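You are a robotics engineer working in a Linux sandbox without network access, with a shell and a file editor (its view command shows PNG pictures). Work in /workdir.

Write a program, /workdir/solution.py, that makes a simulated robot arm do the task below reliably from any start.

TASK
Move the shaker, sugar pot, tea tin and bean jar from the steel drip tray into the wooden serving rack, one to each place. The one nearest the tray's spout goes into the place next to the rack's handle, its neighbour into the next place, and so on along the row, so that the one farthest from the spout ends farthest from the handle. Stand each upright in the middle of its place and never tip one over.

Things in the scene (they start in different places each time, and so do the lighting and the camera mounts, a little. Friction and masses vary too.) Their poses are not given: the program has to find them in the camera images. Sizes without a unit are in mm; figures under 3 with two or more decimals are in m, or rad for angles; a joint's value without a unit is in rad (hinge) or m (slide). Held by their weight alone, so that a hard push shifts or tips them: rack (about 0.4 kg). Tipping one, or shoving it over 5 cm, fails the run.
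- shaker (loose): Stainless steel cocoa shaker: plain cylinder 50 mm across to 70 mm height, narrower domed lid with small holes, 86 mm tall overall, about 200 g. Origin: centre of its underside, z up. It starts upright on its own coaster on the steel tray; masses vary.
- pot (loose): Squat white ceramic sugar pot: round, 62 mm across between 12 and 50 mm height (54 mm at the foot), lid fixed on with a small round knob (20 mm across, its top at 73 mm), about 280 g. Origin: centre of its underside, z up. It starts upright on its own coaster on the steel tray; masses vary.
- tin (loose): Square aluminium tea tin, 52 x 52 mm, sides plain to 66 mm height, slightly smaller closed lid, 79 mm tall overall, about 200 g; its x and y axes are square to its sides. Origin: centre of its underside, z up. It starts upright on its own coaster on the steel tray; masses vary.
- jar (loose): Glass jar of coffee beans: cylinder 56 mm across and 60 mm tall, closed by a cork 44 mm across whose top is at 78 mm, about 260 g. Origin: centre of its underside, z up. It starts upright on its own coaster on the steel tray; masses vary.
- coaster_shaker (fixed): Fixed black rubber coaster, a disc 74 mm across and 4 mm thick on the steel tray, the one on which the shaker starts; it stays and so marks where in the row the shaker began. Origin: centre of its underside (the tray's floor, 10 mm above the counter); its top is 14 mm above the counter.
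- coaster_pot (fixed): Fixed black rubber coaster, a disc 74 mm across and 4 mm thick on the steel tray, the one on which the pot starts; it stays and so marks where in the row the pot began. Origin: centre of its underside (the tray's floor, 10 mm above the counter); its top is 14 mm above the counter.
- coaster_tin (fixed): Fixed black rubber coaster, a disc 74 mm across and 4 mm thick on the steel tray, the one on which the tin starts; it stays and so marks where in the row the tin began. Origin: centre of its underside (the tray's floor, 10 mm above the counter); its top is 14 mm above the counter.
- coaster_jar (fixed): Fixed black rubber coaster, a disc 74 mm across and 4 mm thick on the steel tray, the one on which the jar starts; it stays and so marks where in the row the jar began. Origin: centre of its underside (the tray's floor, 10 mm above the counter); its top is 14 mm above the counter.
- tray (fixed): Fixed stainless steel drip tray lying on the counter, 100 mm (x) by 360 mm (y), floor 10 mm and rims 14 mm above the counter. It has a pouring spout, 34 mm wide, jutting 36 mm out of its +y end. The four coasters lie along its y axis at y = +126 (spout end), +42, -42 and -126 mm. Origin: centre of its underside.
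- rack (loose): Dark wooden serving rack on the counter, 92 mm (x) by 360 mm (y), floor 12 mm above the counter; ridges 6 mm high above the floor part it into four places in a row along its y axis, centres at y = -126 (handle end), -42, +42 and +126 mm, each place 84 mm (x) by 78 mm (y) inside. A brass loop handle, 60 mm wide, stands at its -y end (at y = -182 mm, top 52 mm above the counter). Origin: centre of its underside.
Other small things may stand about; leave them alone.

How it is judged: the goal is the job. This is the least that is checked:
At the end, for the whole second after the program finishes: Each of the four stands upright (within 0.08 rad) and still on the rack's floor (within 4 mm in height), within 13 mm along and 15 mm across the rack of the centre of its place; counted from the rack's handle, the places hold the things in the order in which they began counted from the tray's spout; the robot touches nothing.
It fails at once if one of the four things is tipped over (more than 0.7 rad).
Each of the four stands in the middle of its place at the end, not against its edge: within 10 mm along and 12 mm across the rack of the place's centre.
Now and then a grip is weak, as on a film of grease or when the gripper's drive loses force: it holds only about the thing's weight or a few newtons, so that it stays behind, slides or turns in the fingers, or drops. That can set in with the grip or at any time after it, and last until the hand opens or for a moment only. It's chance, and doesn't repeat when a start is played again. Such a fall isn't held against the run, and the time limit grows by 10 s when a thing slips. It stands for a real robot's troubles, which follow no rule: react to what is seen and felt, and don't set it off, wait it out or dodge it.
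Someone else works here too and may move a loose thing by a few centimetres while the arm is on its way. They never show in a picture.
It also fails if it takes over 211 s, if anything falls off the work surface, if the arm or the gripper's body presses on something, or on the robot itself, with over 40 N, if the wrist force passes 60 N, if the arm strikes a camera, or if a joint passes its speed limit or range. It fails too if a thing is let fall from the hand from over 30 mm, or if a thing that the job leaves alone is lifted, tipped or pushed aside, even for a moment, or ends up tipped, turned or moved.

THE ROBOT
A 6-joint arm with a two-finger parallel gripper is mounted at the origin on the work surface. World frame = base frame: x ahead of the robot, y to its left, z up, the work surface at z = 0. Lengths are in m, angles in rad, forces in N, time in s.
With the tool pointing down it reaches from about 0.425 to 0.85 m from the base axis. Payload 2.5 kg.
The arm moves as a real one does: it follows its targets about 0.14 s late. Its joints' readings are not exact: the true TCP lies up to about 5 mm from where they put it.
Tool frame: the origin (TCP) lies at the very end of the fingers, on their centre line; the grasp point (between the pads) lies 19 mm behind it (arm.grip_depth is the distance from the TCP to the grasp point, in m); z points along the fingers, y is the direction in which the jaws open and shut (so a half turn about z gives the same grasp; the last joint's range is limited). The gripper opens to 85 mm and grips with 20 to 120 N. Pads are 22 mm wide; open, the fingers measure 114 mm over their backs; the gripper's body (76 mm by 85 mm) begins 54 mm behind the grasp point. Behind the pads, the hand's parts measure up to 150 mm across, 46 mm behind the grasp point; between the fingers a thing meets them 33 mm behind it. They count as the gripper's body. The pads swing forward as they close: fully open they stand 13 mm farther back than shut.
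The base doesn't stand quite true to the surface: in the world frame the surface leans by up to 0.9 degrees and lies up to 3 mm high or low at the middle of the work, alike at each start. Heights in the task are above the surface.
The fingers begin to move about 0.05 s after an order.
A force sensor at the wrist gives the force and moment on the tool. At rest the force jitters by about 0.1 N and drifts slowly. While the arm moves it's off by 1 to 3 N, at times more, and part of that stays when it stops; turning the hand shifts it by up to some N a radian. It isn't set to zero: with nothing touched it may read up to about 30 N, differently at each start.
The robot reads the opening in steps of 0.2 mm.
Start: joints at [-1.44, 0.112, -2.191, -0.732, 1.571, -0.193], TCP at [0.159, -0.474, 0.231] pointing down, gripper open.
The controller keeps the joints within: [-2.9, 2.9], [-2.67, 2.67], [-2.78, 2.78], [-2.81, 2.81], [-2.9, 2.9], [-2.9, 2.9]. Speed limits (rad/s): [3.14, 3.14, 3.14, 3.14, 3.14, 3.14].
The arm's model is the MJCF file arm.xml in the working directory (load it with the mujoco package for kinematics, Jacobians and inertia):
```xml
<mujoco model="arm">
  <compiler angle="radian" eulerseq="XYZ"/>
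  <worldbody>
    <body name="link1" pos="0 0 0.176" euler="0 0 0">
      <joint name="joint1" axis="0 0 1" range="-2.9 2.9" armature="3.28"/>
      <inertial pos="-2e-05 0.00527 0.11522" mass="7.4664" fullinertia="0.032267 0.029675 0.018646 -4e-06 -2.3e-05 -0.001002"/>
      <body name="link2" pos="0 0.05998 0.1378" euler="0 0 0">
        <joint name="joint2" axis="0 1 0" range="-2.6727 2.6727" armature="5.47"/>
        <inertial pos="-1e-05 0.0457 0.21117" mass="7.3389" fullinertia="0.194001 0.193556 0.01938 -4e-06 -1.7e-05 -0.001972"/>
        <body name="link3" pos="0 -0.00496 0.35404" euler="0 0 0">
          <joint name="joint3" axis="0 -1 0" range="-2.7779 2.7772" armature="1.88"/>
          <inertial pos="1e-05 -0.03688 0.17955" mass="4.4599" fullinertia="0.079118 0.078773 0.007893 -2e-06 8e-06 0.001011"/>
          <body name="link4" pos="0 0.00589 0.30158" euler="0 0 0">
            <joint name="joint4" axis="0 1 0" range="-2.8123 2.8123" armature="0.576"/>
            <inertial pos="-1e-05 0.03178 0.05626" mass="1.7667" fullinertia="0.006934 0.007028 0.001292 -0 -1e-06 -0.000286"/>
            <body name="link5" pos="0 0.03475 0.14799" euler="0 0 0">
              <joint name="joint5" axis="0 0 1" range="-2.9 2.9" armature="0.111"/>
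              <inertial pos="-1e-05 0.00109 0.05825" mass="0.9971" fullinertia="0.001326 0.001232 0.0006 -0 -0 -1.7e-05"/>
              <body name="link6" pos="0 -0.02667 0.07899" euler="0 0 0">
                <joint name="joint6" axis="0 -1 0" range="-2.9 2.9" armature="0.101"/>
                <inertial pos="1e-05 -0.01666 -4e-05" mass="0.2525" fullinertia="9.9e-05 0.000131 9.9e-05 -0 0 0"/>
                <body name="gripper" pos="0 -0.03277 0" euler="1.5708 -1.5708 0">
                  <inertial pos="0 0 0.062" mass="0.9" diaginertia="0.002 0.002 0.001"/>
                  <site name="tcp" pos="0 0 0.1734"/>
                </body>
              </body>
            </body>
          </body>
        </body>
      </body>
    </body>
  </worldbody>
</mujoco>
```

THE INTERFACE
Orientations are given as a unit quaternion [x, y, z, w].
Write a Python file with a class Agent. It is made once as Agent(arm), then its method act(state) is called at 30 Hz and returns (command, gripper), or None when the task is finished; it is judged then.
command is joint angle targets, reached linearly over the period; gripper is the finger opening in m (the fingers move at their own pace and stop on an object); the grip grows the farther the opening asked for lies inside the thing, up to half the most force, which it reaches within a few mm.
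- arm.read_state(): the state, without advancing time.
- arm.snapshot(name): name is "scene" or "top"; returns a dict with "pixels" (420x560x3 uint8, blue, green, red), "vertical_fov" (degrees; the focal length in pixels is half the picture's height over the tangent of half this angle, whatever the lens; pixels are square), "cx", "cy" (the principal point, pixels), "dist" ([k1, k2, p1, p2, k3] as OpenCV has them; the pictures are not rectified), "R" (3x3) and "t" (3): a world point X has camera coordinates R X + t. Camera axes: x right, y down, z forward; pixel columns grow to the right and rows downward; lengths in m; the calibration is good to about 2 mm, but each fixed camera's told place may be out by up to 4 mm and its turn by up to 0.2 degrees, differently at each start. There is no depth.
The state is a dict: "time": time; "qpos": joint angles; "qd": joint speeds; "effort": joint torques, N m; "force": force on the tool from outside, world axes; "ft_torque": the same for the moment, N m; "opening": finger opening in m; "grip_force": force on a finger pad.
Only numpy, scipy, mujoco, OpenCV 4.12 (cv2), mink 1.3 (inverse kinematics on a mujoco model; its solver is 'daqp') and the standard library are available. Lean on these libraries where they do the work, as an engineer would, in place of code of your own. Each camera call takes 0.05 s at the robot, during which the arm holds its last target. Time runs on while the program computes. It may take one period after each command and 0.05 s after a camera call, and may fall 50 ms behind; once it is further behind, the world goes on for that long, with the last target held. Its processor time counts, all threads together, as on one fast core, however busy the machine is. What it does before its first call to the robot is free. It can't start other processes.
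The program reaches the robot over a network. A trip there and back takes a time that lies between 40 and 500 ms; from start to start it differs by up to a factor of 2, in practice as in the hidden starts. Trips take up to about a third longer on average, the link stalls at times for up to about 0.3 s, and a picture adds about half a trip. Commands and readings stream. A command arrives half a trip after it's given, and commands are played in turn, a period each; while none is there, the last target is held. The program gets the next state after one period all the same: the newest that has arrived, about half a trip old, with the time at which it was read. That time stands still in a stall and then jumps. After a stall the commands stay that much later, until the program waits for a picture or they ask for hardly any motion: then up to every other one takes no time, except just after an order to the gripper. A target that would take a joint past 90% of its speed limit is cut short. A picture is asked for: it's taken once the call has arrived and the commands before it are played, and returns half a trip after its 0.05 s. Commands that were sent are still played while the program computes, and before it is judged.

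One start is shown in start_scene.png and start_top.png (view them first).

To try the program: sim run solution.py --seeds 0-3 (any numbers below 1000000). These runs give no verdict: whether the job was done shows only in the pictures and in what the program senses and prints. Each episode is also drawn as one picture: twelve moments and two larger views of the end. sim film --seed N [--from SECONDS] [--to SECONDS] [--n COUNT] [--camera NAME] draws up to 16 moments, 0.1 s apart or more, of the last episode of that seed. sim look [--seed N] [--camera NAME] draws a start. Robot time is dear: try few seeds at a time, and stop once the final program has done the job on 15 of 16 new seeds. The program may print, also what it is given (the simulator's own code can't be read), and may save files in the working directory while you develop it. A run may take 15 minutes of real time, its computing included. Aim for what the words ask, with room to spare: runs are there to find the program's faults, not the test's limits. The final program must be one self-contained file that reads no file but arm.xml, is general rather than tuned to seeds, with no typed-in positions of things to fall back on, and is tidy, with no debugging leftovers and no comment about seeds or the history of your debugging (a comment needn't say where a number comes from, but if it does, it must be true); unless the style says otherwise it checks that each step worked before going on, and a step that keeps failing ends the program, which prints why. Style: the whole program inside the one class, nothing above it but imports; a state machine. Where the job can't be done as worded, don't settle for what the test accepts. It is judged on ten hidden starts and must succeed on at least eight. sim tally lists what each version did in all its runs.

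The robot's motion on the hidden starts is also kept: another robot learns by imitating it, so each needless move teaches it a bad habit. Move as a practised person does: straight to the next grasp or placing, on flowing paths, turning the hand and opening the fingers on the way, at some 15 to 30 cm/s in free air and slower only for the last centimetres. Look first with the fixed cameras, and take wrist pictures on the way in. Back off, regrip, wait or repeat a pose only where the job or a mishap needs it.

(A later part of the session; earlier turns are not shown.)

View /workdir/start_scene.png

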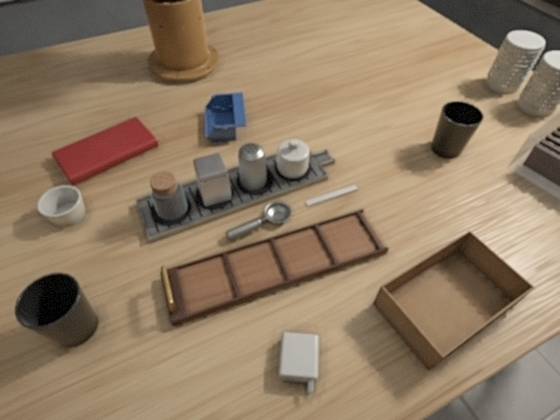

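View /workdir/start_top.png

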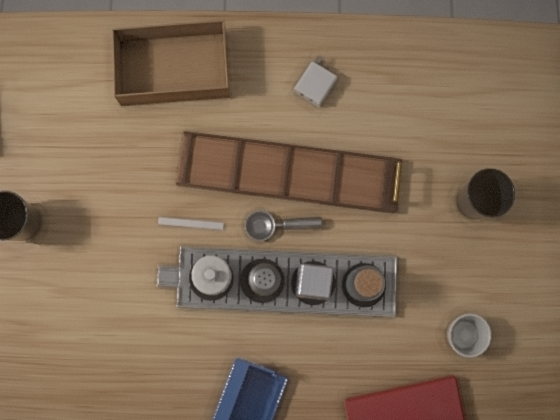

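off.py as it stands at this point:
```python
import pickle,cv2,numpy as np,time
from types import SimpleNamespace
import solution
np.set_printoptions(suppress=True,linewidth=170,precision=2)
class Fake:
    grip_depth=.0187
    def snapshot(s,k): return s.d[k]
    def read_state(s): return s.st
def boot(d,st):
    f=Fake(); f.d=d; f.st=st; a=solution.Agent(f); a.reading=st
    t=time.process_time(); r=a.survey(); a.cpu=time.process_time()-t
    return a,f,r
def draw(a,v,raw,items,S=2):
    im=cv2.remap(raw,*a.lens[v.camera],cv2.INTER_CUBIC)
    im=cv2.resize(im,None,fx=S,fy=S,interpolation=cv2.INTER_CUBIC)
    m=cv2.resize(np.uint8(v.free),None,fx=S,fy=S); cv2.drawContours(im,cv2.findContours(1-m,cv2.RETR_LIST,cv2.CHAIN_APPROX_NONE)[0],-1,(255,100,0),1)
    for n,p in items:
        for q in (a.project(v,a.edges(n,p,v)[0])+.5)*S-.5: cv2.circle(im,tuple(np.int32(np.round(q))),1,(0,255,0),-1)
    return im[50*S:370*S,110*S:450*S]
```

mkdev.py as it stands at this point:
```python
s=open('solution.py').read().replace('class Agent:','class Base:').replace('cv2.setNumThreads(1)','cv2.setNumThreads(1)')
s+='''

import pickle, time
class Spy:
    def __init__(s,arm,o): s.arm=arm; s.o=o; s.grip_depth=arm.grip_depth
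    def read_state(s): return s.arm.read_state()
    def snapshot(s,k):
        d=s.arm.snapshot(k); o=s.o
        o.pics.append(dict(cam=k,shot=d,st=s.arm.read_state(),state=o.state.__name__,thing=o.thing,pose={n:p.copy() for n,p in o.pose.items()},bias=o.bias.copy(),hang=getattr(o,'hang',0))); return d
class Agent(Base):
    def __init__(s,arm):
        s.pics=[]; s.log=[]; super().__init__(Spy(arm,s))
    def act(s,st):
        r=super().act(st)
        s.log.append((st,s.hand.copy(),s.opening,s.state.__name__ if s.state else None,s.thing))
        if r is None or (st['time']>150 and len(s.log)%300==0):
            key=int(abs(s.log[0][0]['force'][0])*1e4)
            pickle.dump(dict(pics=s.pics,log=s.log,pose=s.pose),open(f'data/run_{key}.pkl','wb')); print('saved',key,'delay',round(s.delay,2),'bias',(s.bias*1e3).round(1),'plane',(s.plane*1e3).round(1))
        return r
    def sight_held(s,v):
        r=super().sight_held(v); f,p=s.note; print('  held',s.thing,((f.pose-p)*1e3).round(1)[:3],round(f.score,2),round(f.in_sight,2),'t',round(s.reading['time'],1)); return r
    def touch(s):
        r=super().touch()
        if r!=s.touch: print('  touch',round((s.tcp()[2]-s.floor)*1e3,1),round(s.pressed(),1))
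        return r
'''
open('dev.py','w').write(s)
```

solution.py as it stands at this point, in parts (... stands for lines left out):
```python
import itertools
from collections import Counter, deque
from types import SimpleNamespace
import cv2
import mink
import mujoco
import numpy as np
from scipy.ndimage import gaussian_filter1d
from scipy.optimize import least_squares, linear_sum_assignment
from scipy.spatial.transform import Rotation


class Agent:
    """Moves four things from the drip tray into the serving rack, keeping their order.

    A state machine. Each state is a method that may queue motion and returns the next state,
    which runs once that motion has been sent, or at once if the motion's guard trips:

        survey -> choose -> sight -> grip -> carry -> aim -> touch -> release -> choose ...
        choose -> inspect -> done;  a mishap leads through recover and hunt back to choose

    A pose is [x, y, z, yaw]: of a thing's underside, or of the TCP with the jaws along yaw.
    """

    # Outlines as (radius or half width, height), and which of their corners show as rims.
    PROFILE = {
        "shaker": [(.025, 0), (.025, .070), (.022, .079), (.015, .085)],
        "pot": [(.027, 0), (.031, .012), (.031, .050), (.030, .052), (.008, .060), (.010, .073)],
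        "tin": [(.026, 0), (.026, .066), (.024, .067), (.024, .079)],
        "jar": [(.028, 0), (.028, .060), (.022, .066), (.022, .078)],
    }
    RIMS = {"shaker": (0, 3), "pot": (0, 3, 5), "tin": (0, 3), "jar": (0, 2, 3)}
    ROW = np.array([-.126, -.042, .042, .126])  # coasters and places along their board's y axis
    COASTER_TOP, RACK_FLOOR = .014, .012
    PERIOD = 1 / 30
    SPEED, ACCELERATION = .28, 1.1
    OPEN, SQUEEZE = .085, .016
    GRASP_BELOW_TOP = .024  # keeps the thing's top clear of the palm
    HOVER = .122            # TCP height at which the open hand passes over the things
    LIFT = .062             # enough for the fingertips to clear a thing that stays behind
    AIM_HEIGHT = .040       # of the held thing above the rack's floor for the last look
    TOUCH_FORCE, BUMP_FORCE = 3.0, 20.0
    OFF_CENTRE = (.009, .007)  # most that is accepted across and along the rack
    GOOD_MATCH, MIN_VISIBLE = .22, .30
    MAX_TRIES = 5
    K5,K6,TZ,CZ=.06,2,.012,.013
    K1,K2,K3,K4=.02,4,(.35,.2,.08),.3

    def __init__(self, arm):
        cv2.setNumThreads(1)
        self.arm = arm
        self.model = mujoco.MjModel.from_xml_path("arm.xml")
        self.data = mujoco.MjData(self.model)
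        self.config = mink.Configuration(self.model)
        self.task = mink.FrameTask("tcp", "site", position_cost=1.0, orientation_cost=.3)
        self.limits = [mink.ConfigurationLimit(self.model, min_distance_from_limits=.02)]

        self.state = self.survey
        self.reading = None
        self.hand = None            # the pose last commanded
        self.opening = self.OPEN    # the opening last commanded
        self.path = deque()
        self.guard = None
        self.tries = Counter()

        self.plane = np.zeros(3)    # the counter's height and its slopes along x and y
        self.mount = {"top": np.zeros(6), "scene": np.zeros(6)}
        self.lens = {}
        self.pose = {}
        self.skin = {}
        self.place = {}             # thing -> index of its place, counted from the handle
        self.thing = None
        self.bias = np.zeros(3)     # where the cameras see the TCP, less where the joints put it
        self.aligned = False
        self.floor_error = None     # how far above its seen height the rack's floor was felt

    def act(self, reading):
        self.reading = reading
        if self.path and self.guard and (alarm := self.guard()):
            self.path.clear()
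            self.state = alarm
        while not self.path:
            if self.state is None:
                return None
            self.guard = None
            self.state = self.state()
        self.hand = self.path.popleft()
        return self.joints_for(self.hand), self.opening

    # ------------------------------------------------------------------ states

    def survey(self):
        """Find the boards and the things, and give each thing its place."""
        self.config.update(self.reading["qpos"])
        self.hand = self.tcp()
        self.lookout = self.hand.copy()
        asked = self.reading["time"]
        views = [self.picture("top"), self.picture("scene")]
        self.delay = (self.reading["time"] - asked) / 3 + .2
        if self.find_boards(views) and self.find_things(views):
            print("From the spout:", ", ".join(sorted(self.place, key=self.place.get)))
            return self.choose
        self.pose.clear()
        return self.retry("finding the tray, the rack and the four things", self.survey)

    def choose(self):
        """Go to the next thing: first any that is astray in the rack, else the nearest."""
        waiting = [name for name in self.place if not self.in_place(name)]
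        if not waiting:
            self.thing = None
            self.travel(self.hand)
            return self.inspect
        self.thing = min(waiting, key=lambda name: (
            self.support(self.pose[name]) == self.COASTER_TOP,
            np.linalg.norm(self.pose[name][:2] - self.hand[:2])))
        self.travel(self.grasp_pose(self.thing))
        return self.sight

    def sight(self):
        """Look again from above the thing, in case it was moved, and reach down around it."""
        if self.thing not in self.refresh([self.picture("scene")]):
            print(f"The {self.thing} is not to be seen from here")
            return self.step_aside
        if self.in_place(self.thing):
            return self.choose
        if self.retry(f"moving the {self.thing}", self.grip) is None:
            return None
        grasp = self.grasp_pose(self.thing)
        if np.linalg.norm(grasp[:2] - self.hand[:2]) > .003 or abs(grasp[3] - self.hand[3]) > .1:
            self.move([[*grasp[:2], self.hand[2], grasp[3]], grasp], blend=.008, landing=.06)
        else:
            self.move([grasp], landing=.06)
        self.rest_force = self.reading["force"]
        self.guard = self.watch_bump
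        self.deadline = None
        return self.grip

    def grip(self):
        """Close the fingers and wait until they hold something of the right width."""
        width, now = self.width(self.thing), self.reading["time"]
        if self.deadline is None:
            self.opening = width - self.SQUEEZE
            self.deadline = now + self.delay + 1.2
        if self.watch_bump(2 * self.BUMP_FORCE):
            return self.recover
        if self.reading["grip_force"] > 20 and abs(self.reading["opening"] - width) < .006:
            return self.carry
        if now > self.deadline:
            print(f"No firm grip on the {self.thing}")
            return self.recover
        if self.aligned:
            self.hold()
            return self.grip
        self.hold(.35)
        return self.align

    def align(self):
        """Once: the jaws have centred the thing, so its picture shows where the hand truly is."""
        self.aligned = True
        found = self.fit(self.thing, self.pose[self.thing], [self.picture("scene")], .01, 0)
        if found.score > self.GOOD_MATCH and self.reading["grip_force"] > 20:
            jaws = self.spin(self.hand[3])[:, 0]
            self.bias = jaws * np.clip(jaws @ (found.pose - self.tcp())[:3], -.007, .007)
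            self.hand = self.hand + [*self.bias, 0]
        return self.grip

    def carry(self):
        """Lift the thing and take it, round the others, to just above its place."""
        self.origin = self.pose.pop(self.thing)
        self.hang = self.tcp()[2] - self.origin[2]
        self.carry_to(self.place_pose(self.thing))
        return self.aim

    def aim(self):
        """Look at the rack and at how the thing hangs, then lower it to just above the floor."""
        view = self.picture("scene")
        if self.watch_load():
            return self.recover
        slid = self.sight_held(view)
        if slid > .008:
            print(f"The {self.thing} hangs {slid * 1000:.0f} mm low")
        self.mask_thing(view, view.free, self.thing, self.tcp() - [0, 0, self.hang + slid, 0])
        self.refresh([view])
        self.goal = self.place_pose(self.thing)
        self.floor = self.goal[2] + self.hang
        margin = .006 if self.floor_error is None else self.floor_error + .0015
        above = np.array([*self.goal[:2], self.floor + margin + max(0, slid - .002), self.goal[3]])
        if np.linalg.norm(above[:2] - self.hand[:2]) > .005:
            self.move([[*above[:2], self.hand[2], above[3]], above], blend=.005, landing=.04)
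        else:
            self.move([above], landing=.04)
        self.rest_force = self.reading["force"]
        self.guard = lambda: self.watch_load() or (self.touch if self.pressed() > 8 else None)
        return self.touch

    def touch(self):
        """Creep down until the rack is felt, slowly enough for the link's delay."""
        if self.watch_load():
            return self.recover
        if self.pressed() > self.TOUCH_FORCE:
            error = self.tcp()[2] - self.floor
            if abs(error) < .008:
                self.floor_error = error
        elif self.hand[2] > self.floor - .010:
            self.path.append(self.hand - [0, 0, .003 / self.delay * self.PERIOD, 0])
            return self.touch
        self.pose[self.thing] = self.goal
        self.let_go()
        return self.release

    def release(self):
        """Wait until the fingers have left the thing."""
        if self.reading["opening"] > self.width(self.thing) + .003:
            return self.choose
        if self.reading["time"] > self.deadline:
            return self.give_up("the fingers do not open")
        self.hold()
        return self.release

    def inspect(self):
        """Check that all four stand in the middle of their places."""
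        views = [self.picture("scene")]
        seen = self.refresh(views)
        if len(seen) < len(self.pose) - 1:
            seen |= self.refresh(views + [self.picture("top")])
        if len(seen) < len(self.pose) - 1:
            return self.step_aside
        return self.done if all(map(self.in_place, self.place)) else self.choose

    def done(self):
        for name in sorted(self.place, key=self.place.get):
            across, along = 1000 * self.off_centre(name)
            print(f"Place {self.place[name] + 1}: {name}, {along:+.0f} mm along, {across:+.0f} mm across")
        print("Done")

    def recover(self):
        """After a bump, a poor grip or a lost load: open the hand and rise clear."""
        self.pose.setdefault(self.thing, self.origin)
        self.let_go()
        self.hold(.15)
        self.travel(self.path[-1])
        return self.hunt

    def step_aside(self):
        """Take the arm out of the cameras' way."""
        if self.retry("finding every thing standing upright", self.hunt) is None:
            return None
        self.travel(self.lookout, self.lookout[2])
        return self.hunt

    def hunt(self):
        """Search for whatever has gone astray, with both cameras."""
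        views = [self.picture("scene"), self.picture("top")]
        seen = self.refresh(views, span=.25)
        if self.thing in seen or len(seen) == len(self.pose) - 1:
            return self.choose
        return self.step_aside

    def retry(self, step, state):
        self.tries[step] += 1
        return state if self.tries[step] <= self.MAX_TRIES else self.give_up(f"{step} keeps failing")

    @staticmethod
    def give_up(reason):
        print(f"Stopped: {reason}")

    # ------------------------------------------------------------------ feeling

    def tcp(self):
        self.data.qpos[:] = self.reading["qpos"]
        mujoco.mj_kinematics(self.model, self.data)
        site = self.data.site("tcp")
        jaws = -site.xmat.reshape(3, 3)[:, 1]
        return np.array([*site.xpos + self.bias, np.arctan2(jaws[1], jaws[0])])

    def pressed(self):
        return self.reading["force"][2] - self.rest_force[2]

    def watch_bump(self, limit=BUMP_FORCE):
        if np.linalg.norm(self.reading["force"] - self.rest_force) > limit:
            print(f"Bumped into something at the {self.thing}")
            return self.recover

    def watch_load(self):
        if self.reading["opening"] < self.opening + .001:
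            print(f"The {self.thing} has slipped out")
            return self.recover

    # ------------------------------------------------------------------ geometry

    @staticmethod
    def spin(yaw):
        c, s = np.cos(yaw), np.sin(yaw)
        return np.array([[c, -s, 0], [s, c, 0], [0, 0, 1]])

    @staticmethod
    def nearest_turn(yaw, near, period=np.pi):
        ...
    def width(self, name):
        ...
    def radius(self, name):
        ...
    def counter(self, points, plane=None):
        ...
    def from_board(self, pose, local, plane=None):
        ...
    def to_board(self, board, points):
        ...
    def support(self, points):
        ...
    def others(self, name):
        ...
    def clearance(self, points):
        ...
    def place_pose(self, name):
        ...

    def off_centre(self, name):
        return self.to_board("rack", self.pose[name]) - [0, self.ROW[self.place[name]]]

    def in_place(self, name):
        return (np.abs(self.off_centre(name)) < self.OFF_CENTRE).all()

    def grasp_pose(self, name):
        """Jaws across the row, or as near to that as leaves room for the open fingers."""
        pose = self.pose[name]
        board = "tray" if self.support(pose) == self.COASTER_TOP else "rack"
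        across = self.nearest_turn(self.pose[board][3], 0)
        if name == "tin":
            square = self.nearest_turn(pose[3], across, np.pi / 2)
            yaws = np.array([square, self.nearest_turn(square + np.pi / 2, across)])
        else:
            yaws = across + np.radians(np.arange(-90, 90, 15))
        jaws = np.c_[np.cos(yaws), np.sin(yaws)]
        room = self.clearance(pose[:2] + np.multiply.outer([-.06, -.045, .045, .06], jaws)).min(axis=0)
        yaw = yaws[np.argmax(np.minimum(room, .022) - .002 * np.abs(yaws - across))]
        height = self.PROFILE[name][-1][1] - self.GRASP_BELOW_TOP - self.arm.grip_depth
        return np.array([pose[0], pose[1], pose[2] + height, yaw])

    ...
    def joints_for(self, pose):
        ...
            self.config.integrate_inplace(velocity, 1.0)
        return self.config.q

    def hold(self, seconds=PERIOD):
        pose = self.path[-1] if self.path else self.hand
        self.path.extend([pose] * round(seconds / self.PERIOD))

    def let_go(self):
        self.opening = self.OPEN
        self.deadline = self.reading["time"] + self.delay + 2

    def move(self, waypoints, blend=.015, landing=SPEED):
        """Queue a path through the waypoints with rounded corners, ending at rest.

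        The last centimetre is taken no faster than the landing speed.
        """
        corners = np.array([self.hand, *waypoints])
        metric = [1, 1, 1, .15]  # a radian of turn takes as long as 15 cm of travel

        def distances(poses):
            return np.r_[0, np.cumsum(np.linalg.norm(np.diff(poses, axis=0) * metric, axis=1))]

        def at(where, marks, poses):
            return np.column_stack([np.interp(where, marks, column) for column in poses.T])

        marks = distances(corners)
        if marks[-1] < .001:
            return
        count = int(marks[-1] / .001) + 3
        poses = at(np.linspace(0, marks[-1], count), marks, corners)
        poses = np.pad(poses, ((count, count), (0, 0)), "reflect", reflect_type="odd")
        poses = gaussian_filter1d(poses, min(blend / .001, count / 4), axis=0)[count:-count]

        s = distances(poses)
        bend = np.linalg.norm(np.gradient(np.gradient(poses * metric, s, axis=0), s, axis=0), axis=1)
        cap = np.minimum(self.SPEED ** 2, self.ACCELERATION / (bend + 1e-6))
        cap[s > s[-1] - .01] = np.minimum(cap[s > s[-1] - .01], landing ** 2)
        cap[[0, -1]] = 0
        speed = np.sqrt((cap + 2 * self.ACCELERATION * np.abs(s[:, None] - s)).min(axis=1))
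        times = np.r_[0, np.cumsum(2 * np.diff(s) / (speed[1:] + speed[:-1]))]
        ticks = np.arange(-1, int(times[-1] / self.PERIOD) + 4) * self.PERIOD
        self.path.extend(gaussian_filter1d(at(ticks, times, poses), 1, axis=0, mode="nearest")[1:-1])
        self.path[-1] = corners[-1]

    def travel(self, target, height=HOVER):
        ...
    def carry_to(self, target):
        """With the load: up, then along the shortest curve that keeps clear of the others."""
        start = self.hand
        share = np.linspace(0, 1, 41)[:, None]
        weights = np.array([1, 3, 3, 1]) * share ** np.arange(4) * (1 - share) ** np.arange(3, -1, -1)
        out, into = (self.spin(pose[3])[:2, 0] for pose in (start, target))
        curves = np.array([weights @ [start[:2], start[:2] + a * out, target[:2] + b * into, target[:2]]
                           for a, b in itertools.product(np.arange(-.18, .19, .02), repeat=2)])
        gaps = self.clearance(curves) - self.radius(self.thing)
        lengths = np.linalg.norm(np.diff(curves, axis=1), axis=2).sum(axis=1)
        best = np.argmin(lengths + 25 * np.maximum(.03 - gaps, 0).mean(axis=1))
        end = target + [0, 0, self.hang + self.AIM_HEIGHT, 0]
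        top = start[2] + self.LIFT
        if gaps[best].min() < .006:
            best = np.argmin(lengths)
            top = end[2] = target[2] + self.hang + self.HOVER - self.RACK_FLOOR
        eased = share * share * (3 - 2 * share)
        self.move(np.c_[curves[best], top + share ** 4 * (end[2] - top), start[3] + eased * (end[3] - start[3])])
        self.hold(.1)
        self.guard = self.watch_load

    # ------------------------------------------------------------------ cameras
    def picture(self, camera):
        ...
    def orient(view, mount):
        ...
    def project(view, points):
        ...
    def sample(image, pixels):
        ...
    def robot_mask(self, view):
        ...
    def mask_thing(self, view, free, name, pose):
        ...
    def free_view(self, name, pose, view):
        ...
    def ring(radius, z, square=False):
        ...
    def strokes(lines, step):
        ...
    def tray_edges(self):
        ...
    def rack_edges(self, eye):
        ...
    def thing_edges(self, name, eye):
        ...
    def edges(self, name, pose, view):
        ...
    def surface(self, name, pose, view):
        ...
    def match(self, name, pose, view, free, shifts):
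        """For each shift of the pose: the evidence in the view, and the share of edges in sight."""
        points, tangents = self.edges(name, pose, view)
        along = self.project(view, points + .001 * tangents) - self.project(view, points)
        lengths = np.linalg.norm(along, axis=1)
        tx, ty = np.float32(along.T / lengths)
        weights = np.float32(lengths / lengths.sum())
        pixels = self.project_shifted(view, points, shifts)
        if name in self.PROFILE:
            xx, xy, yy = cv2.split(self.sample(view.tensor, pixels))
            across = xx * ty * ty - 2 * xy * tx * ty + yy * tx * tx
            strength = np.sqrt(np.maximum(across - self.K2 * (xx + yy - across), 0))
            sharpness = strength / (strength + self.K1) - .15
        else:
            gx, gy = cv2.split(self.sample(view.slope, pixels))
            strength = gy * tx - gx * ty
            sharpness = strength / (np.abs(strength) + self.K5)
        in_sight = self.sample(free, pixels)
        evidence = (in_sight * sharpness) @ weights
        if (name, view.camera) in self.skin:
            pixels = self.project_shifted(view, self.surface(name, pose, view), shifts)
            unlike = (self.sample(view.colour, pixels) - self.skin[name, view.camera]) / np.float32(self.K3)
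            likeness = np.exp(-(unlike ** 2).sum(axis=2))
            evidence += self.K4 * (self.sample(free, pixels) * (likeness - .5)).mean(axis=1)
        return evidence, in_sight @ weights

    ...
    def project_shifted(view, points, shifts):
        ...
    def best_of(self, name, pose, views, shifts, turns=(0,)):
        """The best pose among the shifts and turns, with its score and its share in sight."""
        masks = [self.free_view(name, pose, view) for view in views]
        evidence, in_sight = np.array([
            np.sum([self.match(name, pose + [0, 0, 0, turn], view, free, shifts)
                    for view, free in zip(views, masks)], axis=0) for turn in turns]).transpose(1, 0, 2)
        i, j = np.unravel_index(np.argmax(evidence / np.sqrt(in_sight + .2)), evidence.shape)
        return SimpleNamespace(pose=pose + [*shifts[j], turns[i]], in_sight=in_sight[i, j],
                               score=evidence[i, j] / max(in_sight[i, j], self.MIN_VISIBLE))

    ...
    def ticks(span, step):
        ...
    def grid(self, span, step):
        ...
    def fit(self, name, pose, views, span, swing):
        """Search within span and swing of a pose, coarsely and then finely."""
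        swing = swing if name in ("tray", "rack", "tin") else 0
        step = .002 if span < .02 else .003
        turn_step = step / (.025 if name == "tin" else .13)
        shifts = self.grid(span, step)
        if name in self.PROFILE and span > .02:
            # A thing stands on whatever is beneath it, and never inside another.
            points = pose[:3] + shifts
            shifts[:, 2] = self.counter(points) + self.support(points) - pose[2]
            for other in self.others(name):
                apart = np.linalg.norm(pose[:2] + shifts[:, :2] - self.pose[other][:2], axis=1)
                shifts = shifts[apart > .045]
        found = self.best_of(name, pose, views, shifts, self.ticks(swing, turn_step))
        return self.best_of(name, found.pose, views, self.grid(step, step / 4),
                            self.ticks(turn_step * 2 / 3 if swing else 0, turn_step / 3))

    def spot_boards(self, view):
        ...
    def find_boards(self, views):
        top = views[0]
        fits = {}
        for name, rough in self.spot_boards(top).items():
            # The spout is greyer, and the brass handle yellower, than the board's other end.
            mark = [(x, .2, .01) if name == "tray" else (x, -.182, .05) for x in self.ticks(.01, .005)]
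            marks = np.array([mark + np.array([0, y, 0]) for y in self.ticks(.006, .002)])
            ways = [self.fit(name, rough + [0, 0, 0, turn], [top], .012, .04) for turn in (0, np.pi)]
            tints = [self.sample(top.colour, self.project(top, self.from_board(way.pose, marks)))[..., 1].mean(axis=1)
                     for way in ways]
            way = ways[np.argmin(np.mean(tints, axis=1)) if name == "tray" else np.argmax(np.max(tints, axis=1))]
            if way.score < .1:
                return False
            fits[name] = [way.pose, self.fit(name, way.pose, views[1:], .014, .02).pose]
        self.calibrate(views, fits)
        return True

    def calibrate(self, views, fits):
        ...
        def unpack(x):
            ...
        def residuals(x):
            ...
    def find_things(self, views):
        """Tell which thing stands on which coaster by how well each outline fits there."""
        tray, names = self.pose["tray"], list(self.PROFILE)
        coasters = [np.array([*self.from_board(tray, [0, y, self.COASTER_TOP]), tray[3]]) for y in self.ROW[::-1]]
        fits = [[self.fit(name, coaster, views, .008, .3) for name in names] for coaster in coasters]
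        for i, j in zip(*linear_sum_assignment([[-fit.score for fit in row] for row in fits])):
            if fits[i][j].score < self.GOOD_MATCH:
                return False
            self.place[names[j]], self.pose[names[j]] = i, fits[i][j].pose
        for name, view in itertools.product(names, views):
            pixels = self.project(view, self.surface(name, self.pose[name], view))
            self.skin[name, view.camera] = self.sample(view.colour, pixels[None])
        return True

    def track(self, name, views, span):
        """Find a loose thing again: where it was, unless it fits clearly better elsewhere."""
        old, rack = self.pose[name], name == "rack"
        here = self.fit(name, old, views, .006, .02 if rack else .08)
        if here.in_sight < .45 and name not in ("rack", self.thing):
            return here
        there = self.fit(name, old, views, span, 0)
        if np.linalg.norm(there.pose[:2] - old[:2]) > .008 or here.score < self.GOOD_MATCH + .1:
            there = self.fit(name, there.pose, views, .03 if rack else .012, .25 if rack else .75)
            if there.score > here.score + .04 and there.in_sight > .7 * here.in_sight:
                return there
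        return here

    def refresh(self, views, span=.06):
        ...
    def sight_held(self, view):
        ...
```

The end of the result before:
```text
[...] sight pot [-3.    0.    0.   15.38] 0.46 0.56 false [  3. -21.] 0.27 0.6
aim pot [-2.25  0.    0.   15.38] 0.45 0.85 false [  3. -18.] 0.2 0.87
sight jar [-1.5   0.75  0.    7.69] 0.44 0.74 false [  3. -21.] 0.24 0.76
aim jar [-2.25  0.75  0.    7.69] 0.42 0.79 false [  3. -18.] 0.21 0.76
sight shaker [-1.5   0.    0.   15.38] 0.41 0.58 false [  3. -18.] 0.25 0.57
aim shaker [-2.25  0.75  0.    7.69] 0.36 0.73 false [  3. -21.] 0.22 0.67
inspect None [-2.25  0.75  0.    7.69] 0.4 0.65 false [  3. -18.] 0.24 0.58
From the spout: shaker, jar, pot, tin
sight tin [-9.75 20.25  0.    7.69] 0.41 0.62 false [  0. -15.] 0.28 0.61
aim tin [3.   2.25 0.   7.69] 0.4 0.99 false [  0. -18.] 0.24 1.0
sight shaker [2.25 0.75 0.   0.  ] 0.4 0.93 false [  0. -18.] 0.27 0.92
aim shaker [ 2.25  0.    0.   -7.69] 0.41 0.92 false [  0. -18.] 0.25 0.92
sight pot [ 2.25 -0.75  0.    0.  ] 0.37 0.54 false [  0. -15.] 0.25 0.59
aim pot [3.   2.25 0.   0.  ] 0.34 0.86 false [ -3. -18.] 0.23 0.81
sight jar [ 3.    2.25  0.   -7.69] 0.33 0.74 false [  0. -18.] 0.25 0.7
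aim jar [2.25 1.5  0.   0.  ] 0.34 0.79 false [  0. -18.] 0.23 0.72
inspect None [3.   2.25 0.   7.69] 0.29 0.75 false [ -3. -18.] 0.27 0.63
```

```bash
cd /workdir; cat > t10.py <<'E'
from off import *
import io,contextlib,glob,sys
A=solution.Agent
cases=[];two=[]
for g in sorted(glob.glob('data/run_*.pkl')):
    R=pickle.load(open(g,'rb')); P=R['pics']
    with contextlib.redirect_stdout(io.StringIO()): a,f,r=boot({'top':P[0]['shot'],'scene':P[1]['shot']},P[0]['st'])
    two.append((a,[a.picture('top'),a.picture('scene')],dict(a.pose)))
    last=None
    for p in P[2:]:
        if p['cam']=='top' or p['state'] not in('sight','inspect') or p['thing']==last: continue
        last=p['thing']
        f.d={p['cam']:p['shot']}; f.st=p['st']; a.bias=p['bias']; cases.append((a,[a.picture('scene')],p['pose']))
def ev(C):
    R={}
    for a,V,P in C:
        a.pose=P
        for n in a.place:
            r=a.fit(n,P[n],V,.006,.08)
            if r.in_sight<.6: continue
            g=a.grid(.12,.003); g=g[np.linalg.norm(g+P[n][:3]-r.pose[:3],axis=1)>.014]
            for o in a.others(n): g=g[np.linalg.norm(g[:,:2]+P[n][:2]-P[o][:2],axis=1)>.045]
            near=np.linalg.norm(g,axis=1)<.045
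            R.setdefault(n,[]).append((r.score,a.best_of(n,P[n],V,g[near]).score,a.best_of(n,P[n],V,g[~near]).score))
    for n,x in sorted(R.items()):
        x=np.array(x); print('   ',n.ljust(6),'true',np.percentile(x[:,0],[0,20,50]),'near',np.percentile(x[:,1],[50,100]),'far',np.percentile(x[:,2],[50,100]),'margin',np.percentile(x[:,0]-x[:,1:].max(1),[0,20]))
if __name__=='__main__':
  for K in [(.02,4,(.35,.2,.08),.3),(.02,4,(.35,.2,.08),.15),(.012,3,(.35,.2,.08),.2),(.012,8,(.35,.2,.08),.2),(.03,4,(.35,.2,.08),.2)]:
    A.K1,A.K2,A.K3,A.K4=K; print(K); ev(cases); print('  two'); ev(two)
E
export OMP_NUM_THREADS=1 OPENBLAS_NUM_THREADS=1;  python t10.py
```

```text
(0.02, 4, (0.35, 0.2, 0.08), 0.3)
    jar    true [0.51 0.54 0.58] near [0.27 0.39] far [0.21 0.31] margin [0.22 0.26]
    pot    true [0.56 0.63 0.67] near [0.27 0.39] far [0.18 0.32] margin [0.25 0.35]
    shaker true [0.29 0.34 0.41] near [0.22 0.41] far [0.17 0.42] margin [-0.1   0.16]
    tin    true [0.36 0.44 0.51] near [0.29 0.38] far [0.17 0.32] margin [0.06 0.17]
  two
    jar    true [0.65 0.66 0.69] near [0.2  0.22] far [0.16 0.17] margin [0.45 0.45]
    pot    true [0.74 0.74 0.75] near [0.2  0.22] far [0.1  0.13] margin [0.51 0.53]
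    shaker true [0.59 0.63 0.67] near [0.26 0.28] far [0.28 0.3 ] margin [0.28 0.35]
    tin    true [0.63 0.64 0.66] near [0.29 0.31] far [0.11 0.12] margin [0.35 0.36]
(0.02, 4, (0.35, 0.2, 0.08), 0.15)
    jar    true [0.45 0.46 0.52] near [0.24 0.33] far [0.23 0.36] margin [0.19 0.22]
    pot    true [0.51 0.56 0.6 ] near [0.27 0.39] far [0.2  0.33] margin [0.19 0.28]
    shaker true [0.31 0.36 0.41] near [0.24 0.36] far [0.2  0.47] margin [-0.12  0.13]
    tin    true [0.35 0.44 0.5 ] near [0.27 0.34] far [0.19 0.32] margin [0.05 0.15]
  two
    jar    true [0.57 0.58 0.62] near [0.17 0.19] far [0.2  0.21] margin [0.37 0.38]
    pot    true [0.66 0.66 0.67] near [0.18 0.2 ] far [0.14 0.15] margin [0.46 0.48]
    shaker true [0.51 0.55 0.59] near [0.24 0.24] far [0.27 0.3 ] margin [0.21 0.28]
    tin    true [0.55 0.56 0.59] near [0.25 0.28] far [0.14 0.15] margin [0.31 0.32]
(0.012, 3, (0.35, 0.2, 0.08), 0.2)
    jar    true [0.57 0.6  0.63] near [0.35 0.45] far [0.29 0.36] margin [0.17 0.24]
    pot    true [0.62 0.67 0.7 ] near [0.34 0.45] far [0.28 0.39] margin [0.25 0.31]
    shaker true [0.38 0.47 0.5 ] near [0.33 0.48] far [0.24 0.56] margin [-0.09  0.12]
    tin    true [0.45 0.53 0.61] near [0.35 0.49] far [0.25 0.37] margin [0.1  0.14]
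  two
    jar    true [0.67 0.69 0.71] near [0.26 0.28] far [0.25 0.28] margin [0.41 0.41]
    pot    true [0.75 0.75 0.76] near [0.29 0.3 ] far [0.2  0.22] margin [0.44 0.46]
    shaker true [0.61 0.66 0.7 ] near [0.31 0.34] far [0.34 0.37] margin [0.24 0.3 ]
    tin    true [0.66 0.66 0.69] near [0.33 0.35] far [0.18 0.19] margin [0.34 0.35]
(0.012, 8, (0.35, 0.2, 0.08), 0.2)
    jar    true [0.41 0.44 0.51] near [0.21 0.3 ] far [0.17 0.35] margin [0.1  0.22]
    pot    true [0.48 0.57 0.64] near [0.22 0.35] far [0.16 0.31] margin [0.24 0.34]
    shaker true [0.26 0.33 0.35] near [0.16 0.29] far [0.14 0.41] margin [-0.11  0.11]
    tin    true [0.28 0.41 0.51] near [0.25 0.38] far [0.17 0.33] margin [0.02 0.13]
  two
    jar    true [0.58 0.59 0.62] near [0.12 0.15] far [0.15 0.19] margin [0.39 0.45]
    pot    true [0.67 0.69 0.71] near [0.13 0.17] far [0.07 0.1 ] margin [0.53 0.55]
    shaker true [0.48 0.53 0.58] near [0.16 0.18] far [0.24 0.26] margin [0.23 0.3 ]
    tin    true [0.56 0.57 0.6 ] near [0.26 0.28] far [0.13 0.13] margin [0.32 0.33]
(0.03, 4, (0.35, 0.2, 0.08), 0.2)
    jar    true [0.41 0.43 0.49] near [0.22 0.31] far [0.19 0.25] margin [0.18 0.22]
    pot    true [0.48 0.52 0.57] near [0.23 0.35] far [0.16 0.3 ] margin [0.18 0.28]
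    shaker true [0.26 0.3  0.36] near [0.19 0.32] far [0.15 0.4 ] margin [-0.1   0.12]
    tin    true [0.3  0.38 0.45] near [0.22 0.3 ] far [0.14 0.28] margin [0.04 0.15]
  two
    jar    true [0.54 0.55 0.58] near [0.15 0.16] far [0.15 0.15] margin [0.39 0.39]
    pot    true [0.63 0.64 0.65] near [0.15 0.17] far [0.09 0.1 ] margin [0.47 0.48]
    shaker true [0.49 0.53 0.57] near [0.21 0.22] far [0.23 0.26] margin [0.22 0.29]
    tin    true [0.53 0.54 0.56] near [0.22 0.25] far [0.09 0.1 ] margin [0.31 0.32]
```

```bash
cd /workdir; python - <<'E'
s=open('solution.py').read()
def rep(a,b):
    global s
    assert s.count(a)==1,(s.count(a),a); s=s.replace(a,b)
def between(a,b,new):
    global s
    i=s.index(a); j=s.index(b,i) if b else len(s); s=s[:i]+new+s[j:]
between('    """Moves four','    # Outlines','''    """Moves four things from the drip tray into the serving rack, keeping their order.

    A state machine. Each state is a method that may queue motion and returns the next state,
    which runs once that motion has been sent. A guard can cut the motion short.

        survey -> choose -> sight -> close -> [align] -> grip -> aim -> touch -> release -> choose
        choose -> inspect -> done
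        mishap -> recover -> sight, or hunt (-> step_aside -> hunt) -> choose

    A pose is [x, y, z, yaw]: of a thing's underside, or of the TCP with the jaws along yaw.
    """

''')
between("    TOUCH_FORCE, BUMP","    def __init__",'''    TOUCH_FORCE, BUMP_FORCE, FIRM_GRIP = 3.0, 20.0, 20.0
    OFF_CENTRE = (.009, .007)   # most that is accepted across and along the rack
    # Match scores: enough to confirm a pose, to believe in a shift, to pick out a lost thing.
    WEAK, FAIR, SURE = .22, .34, .45
    MAX_TRIES = 5

''')
between("        self.state = self.survey","    def act(",'''        self.state = self.survey
        self.tries = Counter()
        self.reading = None
        self.hand = None            # the pose last commanded
        self.opening = self.OPEN    # the opening last commanded
        self.path = deque()         # poses still to be sent, one a period
        self.guard = None
        self.delay = None           # from a command to the reading that shows its effect
        self.deadline = None
        self.rest_force = None
        self.lookout = None         # the start pose, out of the cameras' way

        self.lens = {}
        self.mount = {"top": np.zeros(6), "scene": np.zeros(6)}
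        self.plane = np.zeros(3)    # the counter's height and its slopes along x and y
        self.bias = np.zeros(3)     # where the cameras see the TCP, less where the joints put it
        self.aligned = False
        self.floor_error = None     # how far above its seen height the rack's floor was felt

        self.pose = {}              # boards and standing things; a held thing has no entry
        self.skin = {}              # (thing, camera) -> its colours in the first pictures
        self.place = {}             # thing -> index of its place, counted from the handle
        self.rack_in_sight = np.inf
        self.thing = None           # the one being moved
        self.origin = None          # where it was picked up
        self.hang = None            # from the TCP down to its underside
        self.floor = None           # TCP height at which it should meet the rack

''')
between("    def choose(","    def release(",'''    def choose(self):
        """Go to above the next thing, or rise clear if none is left."""
        self.thing = self.next_thing()
        if self.thing is None:
            self.travel(self.hand)
            return self.inspect
        self.travel(self.grasp_pose(self.thing))
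        return self.sight

    def sight(self):
        """Look again, in case something was moved meanwhile, and reach down around the thing."""
        if self.thing not in self.refresh([self.picture("scene")]):
            print(f"The {self.thing} is not to be seen from here")
            return self.hunt
        if self.next_thing() != self.thing:
            return self.choose
        if not self.may_try(f"moving the {self.thing}"):
            return None
        grasp = self.grasp_pose(self.thing)
        self.move([[*grasp[:2], self.hand[2] - .016, grasp[3]], grasp], blend=.008, landing=.06)
        self.rest_force = self.reading["force"]
        self.guard = self.watch_bump
        return self.close

    def close(self):
        """Close the fingers, slowly where they meet the thing."""
        if self.watch_bump():
            return self.recover
        gap = self.opening - self.width(self.thing)
        if gap > -.002:
            self.opening -= .002 if gap < .008 else .0045
            self.hold()
            return self.close
        self.opening = self.width(self.thing) - self.SQUEEZE
        self.deadline = self.reading["time"] + self.delay + 1.0
        if self.aligned:
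            return self.grip
        self.hold(.15)
        return self.align

    def align(self):
        """Once: the jaws have centred the thing, so its picture shows where the hand truly is."""
        self.aligned = True
        found = self.fit(self.thing, self.pose[self.thing], [self.picture("scene")], .008, 0)
        if found.score > self.FAIR and self.reading["grip_force"] > self.FIRM_GRIP:
            jaws = self.spin(self.hand[3])[:, 0]
            self.bias = jaws * np.clip(jaws @ (found.pose - self.tcp())[:3], -.007, .007)
            self.hand = self.hand + [*self.bias, 0]
        return self.grip

    def grip(self):
        """Once something of the right width is held firmly, carry it to above its place."""
        if self.watch_bump():
            return self.recover
        if (self.reading["grip_force"] > self.FIRM_GRIP
                and abs(self.reading["opening"] - self.width(self.thing)) < .006):
            self.origin = self.pose.pop(self.thing)
            self.hang = self.tcp()[2] - self.origin[2]
            self.carry_to(self.place_pose(self.thing))
            self.hold(.1)
            self.guard = self.watch_load
            return self.aim
        if self.reading["time"] > self.deadline:
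            print(f"No firm grip on the {self.thing}")
            return self.recover
        self.hold()
        return self.grip

    def aim(self):
        """Look at the rack and at how the thing hangs, then lower it to just above the floor."""
        view = self.picture("scene")
        if self.watch_load():
            return self.recover
        slid = self.sight_held(view)
        if slid > .01:
            print(f"The {self.thing} hangs {slid * 1000:.0f} mm low")
        self.mask_thing(view, view.free, self.thing, self.tcp() - [0, 0, self.hang + slid, 0])
        if "rack" not in self.refresh([view]) and "rack" not in self.refresh([view, self.picture("top")]):
            self.hold()
            return self.aim if self.may_try("finding the rack") else None
        x, y, z, yaw = self.place_pose(self.thing)
        self.floor = z + self.hang
        margin = .006 if self.floor_error is None else self.floor_error + .0015
        z = min(self.floor + margin + max(0, slid - .003), self.hand[2])
        self.move([[x, y, min(z + .02, self.hand[2]), yaw], [x, y, z, yaw]], blend=.006, landing=.04)
        self.rest_force = self.reading["force"]
        self.guard = self.watch_landing
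        return self.touch

    def touch(self):
        """Creep down until the rack is felt, slowly enough for the link's delay, and let go."""
        if self.watch_load():
            return self.recover
        if self.pressed() > self.TOUCH_FORCE:
            error = self.tcp()[2] - self.floor
            if abs(error) < .007:
                self.floor_error = error
        elif self.hand[2] > self.floor - .010:
            self.path.append(self.hand - [0, 0, .003 / self.delay * self.PERIOD, 0])
            return self.touch
        else:
            print(f"The {self.thing} is down to the rack's floor, but nothing was felt")
        self.pose[self.thing] = self.place_pose(self.thing)
        self.opening = self.OPEN
        self.deadline = self.reading["time"] + self.delay + 2.0
        return self.release

''')
rep('''        self.pose.clear()
        return self.retry("finding the tray, the rack and the four things", self.survey)''','''        self.pose.clear()
        return self.survey if self.may_try("finding the tray, the rack and the four things") else None''')
between("    def inspect(","    def done(",'''    def inspect(self):
        """Check that all four stand in the middle of their places."""
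        views = [self.picture("scene")]
        unseen = {"rack", *self.place} - self.refresh(views)
        if unseen:
            unseen -= self.refresh(views + [self.picture("top")])
        if unseen:
            return self.step_aside
        return self.done if self.next_thing() is None else self.choose

''')
between("    def recover(","    @staticmethod\n    def give_up",'''    def recover(self):
        """After a bump, a poor grip or a lost load: open the hand, rise clear and look."""
        self.opening = self.OPEN
        if self.thing not in self.pose:
            self.pose[self.thing] = self.origin
            lost_at = self.tcp()
            if np.linalg.norm(lost_at[:2] - self.origin[:2]) > .02:
                lost_at[2] = self.counter(lost_at) + self.support(lost_at)
                self.pose[self.thing] = lost_at
                self.travel(self.hand)
                return self.hunt
        else:
            self.hold(.2)
        self.travel(self.grasp_pose(self.thing))
        return self.sight

    def hunt(self):
        """Search far and wide, with both cameras, for whatever has gone astray."""
        views = [self.picture("scene"), self.picture("top")]
        wanted = [self.thing] if self.thing else list(self.place)
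        self.refresh(views)
        for name in wanted:
            found = self.fit(name, self.pose[name], views, .008, .75)
            if found.score < self.SURE:
                found = self.fit(name, self.pose[name], views, .18, .75)
            if found.score < (self.FAIR if found.in_sight > 1.6 else self.SURE) or found.in_sight < .6:
                print(f"The {name} is not to be seen standing upright")
                return self.step_aside
            self.pose[name] = found.pose
        return self.done if self.next_thing() is None else self.choose

    def step_aside(self):
        """Take the arm out of the cameras' way."""
        if not self.may_try("finding every thing standing upright"):
            return None
        self.travel(self.lookout, self.lookout[2] - self.counter(self.lookout))
        return self.hunt

    def may_try(self, step):
        self.tries[step] += 1
        if self.tries[step] > self.MAX_TRIES:
            self.give_up(f"{step} keeps failing")
        return self.tries[step] <= self.MAX_TRIES

''')
between("    def watch_bump(","    # ------------------------------------------------------------------ geometry",'''    def watch_bump(self):
        """Have the open fingers run into something?"""
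        force = np.linalg.norm(self.reading["force"] - self.rest_force)
        if force > self.BUMP_FORCE and self.reading["opening"] > self.OPEN - .005:
            print(f"Bumped into something at the {self.thing}")
            return self.recover

    def watch_load(self):
        """Have the fingers closed on nothing?"""
        if self.reading["opening"] < self.opening + .001:
            print(f"The {self.thing} has slipped out")
            return self.recover

    def watch_landing(self):
        return self.touch if self.pressed() > 2 * self.TOUCH_FORCE else None

''')
rep('''            self.path.clear()
            self.state = alarm
''','''            self.brake(gently=self.guard == self.watch_load)
            self.state, self.guard = alarm, None
''')
between("    def let_go(","    def move(",'''    def brake(self, gently):
        """Drop the rest of the path; if gently, slow down along its next stretch."""
        ahead = np.array([self.hand, *self.path])
        self.path.clear()
        if gently:
            self.path.extend(self.interpolate(np.cumsum([.8, .6, .4, .2]), np.arange(len(ahead)), ahead))

    @staticmethod
    def interpolate(where, marks, poses):
        return np.column_stack([np.interp(where, marks, column) for column in poses.T])

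''')
rep('''        def at(where, marks, poses):
            return np.column_stack([np.interp(where, marks, column) for column in poses.T])

''','')
rep("poses = at(np","poses = self.interpolate(np"); rep("self.path.extend(gaussian_filter1d(at(ticks, times, poses), 1, axis=0, mode=\"nearest\")[1:-1])","timed = self.interpolate(ticks, times, poses)\n        self.path.extend(gaussian_filter1d(timed, 1, axis=0, mode=\"nearest\")[1:-1])")
rep("        self.hold(.1)\n        self.guard = self.watch_load\n\n    # ---","\n    # ---")
rep('''    def grasp_pose(self''','''    def next_thing(self):
        """First any that is astray off the tray, for it may be in the way; else the nearest."""
        def urgency(name):
            pose = self.pose[name]
            return self.support(pose) == self.COASTER_TOP, np.linalg.norm(pose[:2] - self.hand[:2])

        return min((name for name in self.place if not self.in_place(name)), key=urgency, default=None)

    def grasp_pose(self''')
between("    def track(",None,'''    def track(self, name, views):
        """Find a loose thing again: where it was, unless it fits clearly better close by."""
        old, rack = self.pose[name], name == "rack"
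        here = self.fit(name, old, views, .006, .02 if rack else .08)
        if here.in_sight < .45 and name not in ("rack", self.thing):
            return None
        there = self.fit(name, old, views, .054, 0)
        if np.linalg.norm(there.pose[:2] - old[:2]) > .005 or here.score < self.SURE:
            there = self.fit(name, there.pose, views, .015, .2 if rack else .75)
            if there.score > here.score + .04 and there.in_sight > .8 * here.in_sight:
                here = there
        shifted = np.linalg.norm(here.pose[:2] - old[:2]) > .012
        believed = here.score > (self.FAIR if shifted else self.WEAK)
        return here if believed and here.in_sight > (.3 if rack else .45) else None

    def refresh(self, views):
        """Bring the loose things' poses up to date; return the names of those that were seen."""
        seen = set()
        for name in ["rack", *self.others(None)]:
            if not (found := self.track(name, views)):
                continue
            seen.add(name)
            change = found.pose - self.pose[name]
            shift = np.linalg.norm(change[:2])
            if shift > .01:
                print(f"The {name} is {shift * 1000:.0f} mm from where it was")
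            if name == "rack":
                # A rack that has not moved keeps the pose from the best view of it.
                if shift < .006 and abs(change[3]) < .04 and found.in_sight <= self.rack_in_sight:
                    continue
                self.rack_in_sight = found.in_sight
            self.pose[name] = found.pose
        return seen

    def sight_held(self, view):
        """How far the thing has slid down in the fingers; 0 if that can't be made out."""
        pose = self.tcp() - [0, 0, self.hang, 0]
        shifts = np.array(list(itertools.product([0], self.ticks(.004, .001), np.arange(-.04, .006, .001))))
        found = self.best_of(self.thing, pose, [view], shifts @ self.spin(pose[3]).T)
        return max(0, pose[2] - found.pose[2]) if found.score > self.WEAK else 0
''')
for k,v in dict(K1='.02',K2='4',K4='.3',K5='.06',K6='2',TZ='.012',CZ='.013').items(): s=s.replace('self.'+k,v)
rep('np.float32(self.K3)','np.float32([.35, .2, .08])')
rep('max(in_sight[i, j], self.MIN_VISIBLE)','max(in_sight[i, j], .3)')
rep('if way.score < .1:','if way.score < self.WEAK:'); rep('< self.GOOD_MATCH','< self.FAIR')
rep('''        step = .002 if span < .02 else .003
        turn_step = step / (.025 if name == "tin" else .13)''','''        step = .002 if span < .015 else .003
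        turn_step = step / (.018 if name == "tin" else .13)''')
open('solution.py','w').write(s)
d=open('mkdev.py').read()
d=d.replace("r=super().sight_held(v); f,p=s.note; print('  held',s.thing,((f.pose-p)*1e3).round(1)[:3],round(f.score,2),round(f.in_sight,2),'t',round(s.reading['time'],1)); return r","r=super().sight_held(v); print('  held',s.thing,round(r*1e3),'t',round(s.reading['time'],1),end=''); return r").replace("getattr(o,'hang',0)","o.hang")
open('mkdev.py','w').write(d)
E
cat > t11.py <<'E'
# replay refresh over the recorded looks; also: thing removed from its coaster, is it wrongly "seen"?
from off import *
import io,contextlib,glob,sys
for g in sorted(glob.glob('data/run_*.pkl')):
    R=pickle.load(open(g,'rb')); P=R['pics']
    with contextlib.redirect_stdout(io.StringIO()): a,f,r=boot({'top':P[0]['shot'],'scene':P[1]['shot']},P[0]['st'])
    P0=dict(a.pose); T=[];G=[]
    for p in P[2:]:
        if p['cam']=='top' or p['state'] not in('sight','inspect'): continue
        f.d={p['cam']:p['shot']}; f.st=p['st']; a.bias=p['bias']; a.pose=dict(p['pose']); a.thing=p['thing']
        t=time.process_time(); v=a.picture('scene'); seen=a.refresh([v]); T.append(time.process_time()-t)
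        if a.thing and a.thing not in seen: print('MISSED',a.thing)
        for n in a.place:
            if np.linalg.norm(a.pose[n][:2]-P0[n][:2])>.1:
                keep=a.pose[n]; a.pose[n]=P0[n]; a.thing=n; x=a.track(n,[v]); a.pose[n]=keep
                if x: G.append((n,round(float(x.score),2),round(np.linalg.norm(x.pose[:2]-P0[n][:2])*1e3)))
    print(g,np.array(T),'ghosts',G)
E
export OMP_NUM_THREADS=1 OPENBLAS_NUM_THREADS=1;  python t11.py; python t4.py 2>&1 | grep choose
```

```text
data/run_106507.pkl [0.05 0.05 0.07 0.07 0.08 0.07 0.07 0.09] ghosts [('pot', 0.35, 49)]
data/run_20903.pkl [0.06 0.05 0.07 0.06 0.06 0.08 0.07 0.06 0.06] ghosts []
data/run_3520.pkl [0.05 0.04 0.05 0.05 0.06 0.07] ghosts []
The rack is 23 mm from where it was
data/run_42816.pkl [0.06 0.06 0.05 0.06 0.06] ghosts []
0 choose 0.21 [ 0.66 -0.01  0.    0.13] [ 0.47  0.06  0.   -0.03]
1 choose 0.2 [ 0.47 -0.03  0.   -0.14] [0.67 0.05 0.   0.07]
2 choose 0.21 [ 0.66 -0.01  0.    0.02] [ 0.47 -0.04  0.   -0.1 ]
3 choose 0.21 [ 0.66 -0.06  0.    0.06] [0.47 0.06 0.   0.13]
4 choose 0.2 [ 0.66 -0.02  0.   -0.06] [ 0.47  0.03  0.   -0.14]
5 choose 0.2 [ 0.48  0.    0.   -0.12] [ 0.66 -0.02  0.   -0.1 ]
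6 choose 0.2 [ 0.66  0.04  0.   -0.08] [0.47 0.04 0.   0.1 ]
7 choose 0.2 [ 0.47 -0.04  0.   -0.06] [0.67 0.04 0.   0.1 ]
8 choose 0.2 [ 0.67  0.03  0.   -0.02] [ 0.47 -0.02  0.   -0.06]
9 choose 0.22 [0.67 0.05 0.   0.08] [ 0.48 -0.03  0.    0.13]
10 choose 0.22 [ 0.46 -0.    0.   -0.14] [ 0.65  0.05  0.   -0.11]
11 choose 0.22 [ 0.48 -0.03  0.   -0.11] [ 0.66 -0.04  0.    0.1 ]
```

```bash
cd /workdir; python mkdev.py; sim run dev.py --seeds 6-11
```

```text
seed 6: ran (40.19 s, 0.86 s of it while the program computed)
  peaks (forces smoothed over 0.04 s; joint_speed as a share of its limit): {'wrist_N': 23.92, 'joint_speed': 0.33}
  printed:
    From the spout: pot, jar, shaker, tin
      held tin 0 t 8.9  touch -0.9 3.2
      held pot 0 t 18.1  touch 0.7 3.5
      held shaker 1 t 26.1  touch -0.4 4.1
      held jar 0 t 34.3  touch 0.1 3.6
    Place 1: pot, +1 mm along, +2 mm across
    Place 2: jar, +1 mm along, +4 mm across
    Place 3: shaker, +0 mm along, +4 mm across
    Place 4: tin, +3 mm along, +1 mm across
    Done
    saved 47533 delay 0.59 bias [-1.8  0.2 -0. ] plane [-0.2 20.7  4.3]
seed 7: ran (44.73 s, 1.07 s of it while the program computed)
  peaks (forces smoothed over 0.04 s; joint_speed as a share of its limit): {'wrist_N': 17.22, 'joint_speed': 0.33}
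  printed:
    From the spout: pot, jar, shaker, tin
      held tin 0 t 8.4  touch -2.1 3.2
      held tin 0 t 17.6  touch -0.1 3.2
      held pot 0 t 25.0  touch -5.0 4.2
      held shaker 1 t 33.0  touch -3.2 3.1
      held jar 3 t 40.0  touch -4.1 3.2
    Place 1: pot, -1 mm along, +5 mm across
    Place 2: jar, -3 mm along, +6 mm across
    Place 3: shaker, -2 mm along, +7 mm across
    Place 4: tin, +3 mm along, +5 mm across
    Done
    saved 25369 delay 0.49 bias [-4.6  1.4 -0. ] plane [ 0.1 -1.1 -3.5]
seed 8: ran (84.18 s, 1.68 s of it while the program computed)
  peaks (forces smoothed over 0.04 s; joint_speed as a share of its limit): {'wrist_N': 21.47, 'joint_speed': 0.34}; upsets: ['rack was moved 16 mm at 8.2 s']
  printed:
    From the spout: jar, pot, shaker, tin
      held tin 4 t 9.5The rack is 17 mm from where it was
      touch -1.8 3.3
      held jar 0 t 19.9  touch -2.1 4.0
    The shaker has slipped out
    The shaker is 26 mm from where it was
      held jar 3 t 34.4  touch 3.1 7.8
      held tin 7 t 41.7  touch -0.1 3.3
      held jar 2 t 51.1  touch 0.1 3.8
      held pot 3 t 61.5  touch -2.1 3.4
      held tin 6 t 69.6  touch -0.2 3.9
      held shaker 4 t 78.2  touch -1.9 3.2
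    Place 1: jar, -3 mm along, +0 mm across
    Place 2: pot, -1 mm along, +1 mm across
    Place 3: shaker, -1 mm along, +6 mm across
    Place 4: tin, -3 mm along, +4 mm across
    Done
    saved 1803 delay 0.64 bias [-1.9  0.3 -0. ] plane [-0.4  7.8  1.1]
seed 9: ran (40.45 s, 0.75 s of it while the program computed)
  peaks (forces smoothed over 0.04 s; joint_speed as a share of its limit): {'wrist_N': 20.57, 'joint_speed': 0.35}; upsets: ['rack was moved 22 mm at 7.7 s']
  printed:
    From the spout: shaker, tin, jar, pot
      held pot 0 t 9.0The rack is 21 mm from where it was
      touch -2.1 3.7
      held tin 0 t 18.4  touch 2.1 8.3
      held jar 0 t 25.8  touch -2.0 3.3
      held shaker 1 t 35.4  touch -2.0 4.2
    Place 1: shaker, -5 mm along, +5 mm across
    Place 2: tin, -2 mm along, +8 mm across
    Place 3: jar, -3 mm along, +3 mm across
    Place 4: pot, -2 mm along, +2 mm across
    Done
    saved 47285 delay 0.57 bias [-0.4 -0.  -0. ] plane [0.2 9.  0.8]
seed 10: ran (44.68 s, 0.78 s of it while the program computed)
  peaks (forces smoothed over 0.04 s; joint_speed as a share of its limit): {'wrist_N': 20.58, 'joint_speed': 0.33}
  printed:
    From the spout: jar, pot, shaker, tin
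      held tin 0 t 9.1  touch 3.3 3.6
      held jar 12 t 18.1The jar hangs 12 mm low
      touch 0.6 3.2
      held shaker 6 t 29.1  touch 0.5 3.2
      held pot 8 t 38.2  touch 0.8 3.4
    Place 1: jar, -0 mm along, +6 mm across
    Place 2: pot, +0 mm along, +6 mm across
    Place 3: shaker, +1 mm along, +7 mm across
    Place 4: tin, -1 mm along, +5 mm across
    Done
    saved 30384 delay 0.65 bias [-4.2  0.6 -0. ] plane [-0.1 18.9  2.5]
seed 11: ran (34.28 s, 0.63 s of it while the program computed)
  peaks (forces smoothed over 0.04 s; joint_speed as a share of its limit): {'wrist_N': 20.96, 'joint_speed': 0.33}
  printed:
    From the spout: jar, shaker, tin, pot
      held pot 0 t 7.9  touch 2.9 3.9
      held jar 0 t 15.3  touch 0.8 3.0
      held tin 0 t 22.8  touch 0.9 3.8
      held shaker 0 t 29.9  touch 1.1 3.2
    Place 1: jar, +2 mm along, +1 mm across
    Place 2: shaker, -1 mm along, +1 mm across
    Place 3: tin, -1 mm along, +2 mm across
    Place 4: pot, +1 mm along, -1 mm across
    Done
    saved 70905 delay 0.47 bias [-3.   0.4 -0. ] plane [-0.3 15.7  2.3]
seed 6 drawn, picture: /workdir/pics/film_24_6.png
seed 7 drawn, picture: /workdir/pics/film_24_7.png
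seed 8 drawn, picture: /workdir/pics/film_24_8.png
seed 9 drawn, picture: /workdir/pics/film_24_9.png
seed 10 drawn, picture: /workdir/pics/film_24_10.png
seed 11 drawn, picture: /workdir/pics/film_24_11.png
6 run
```

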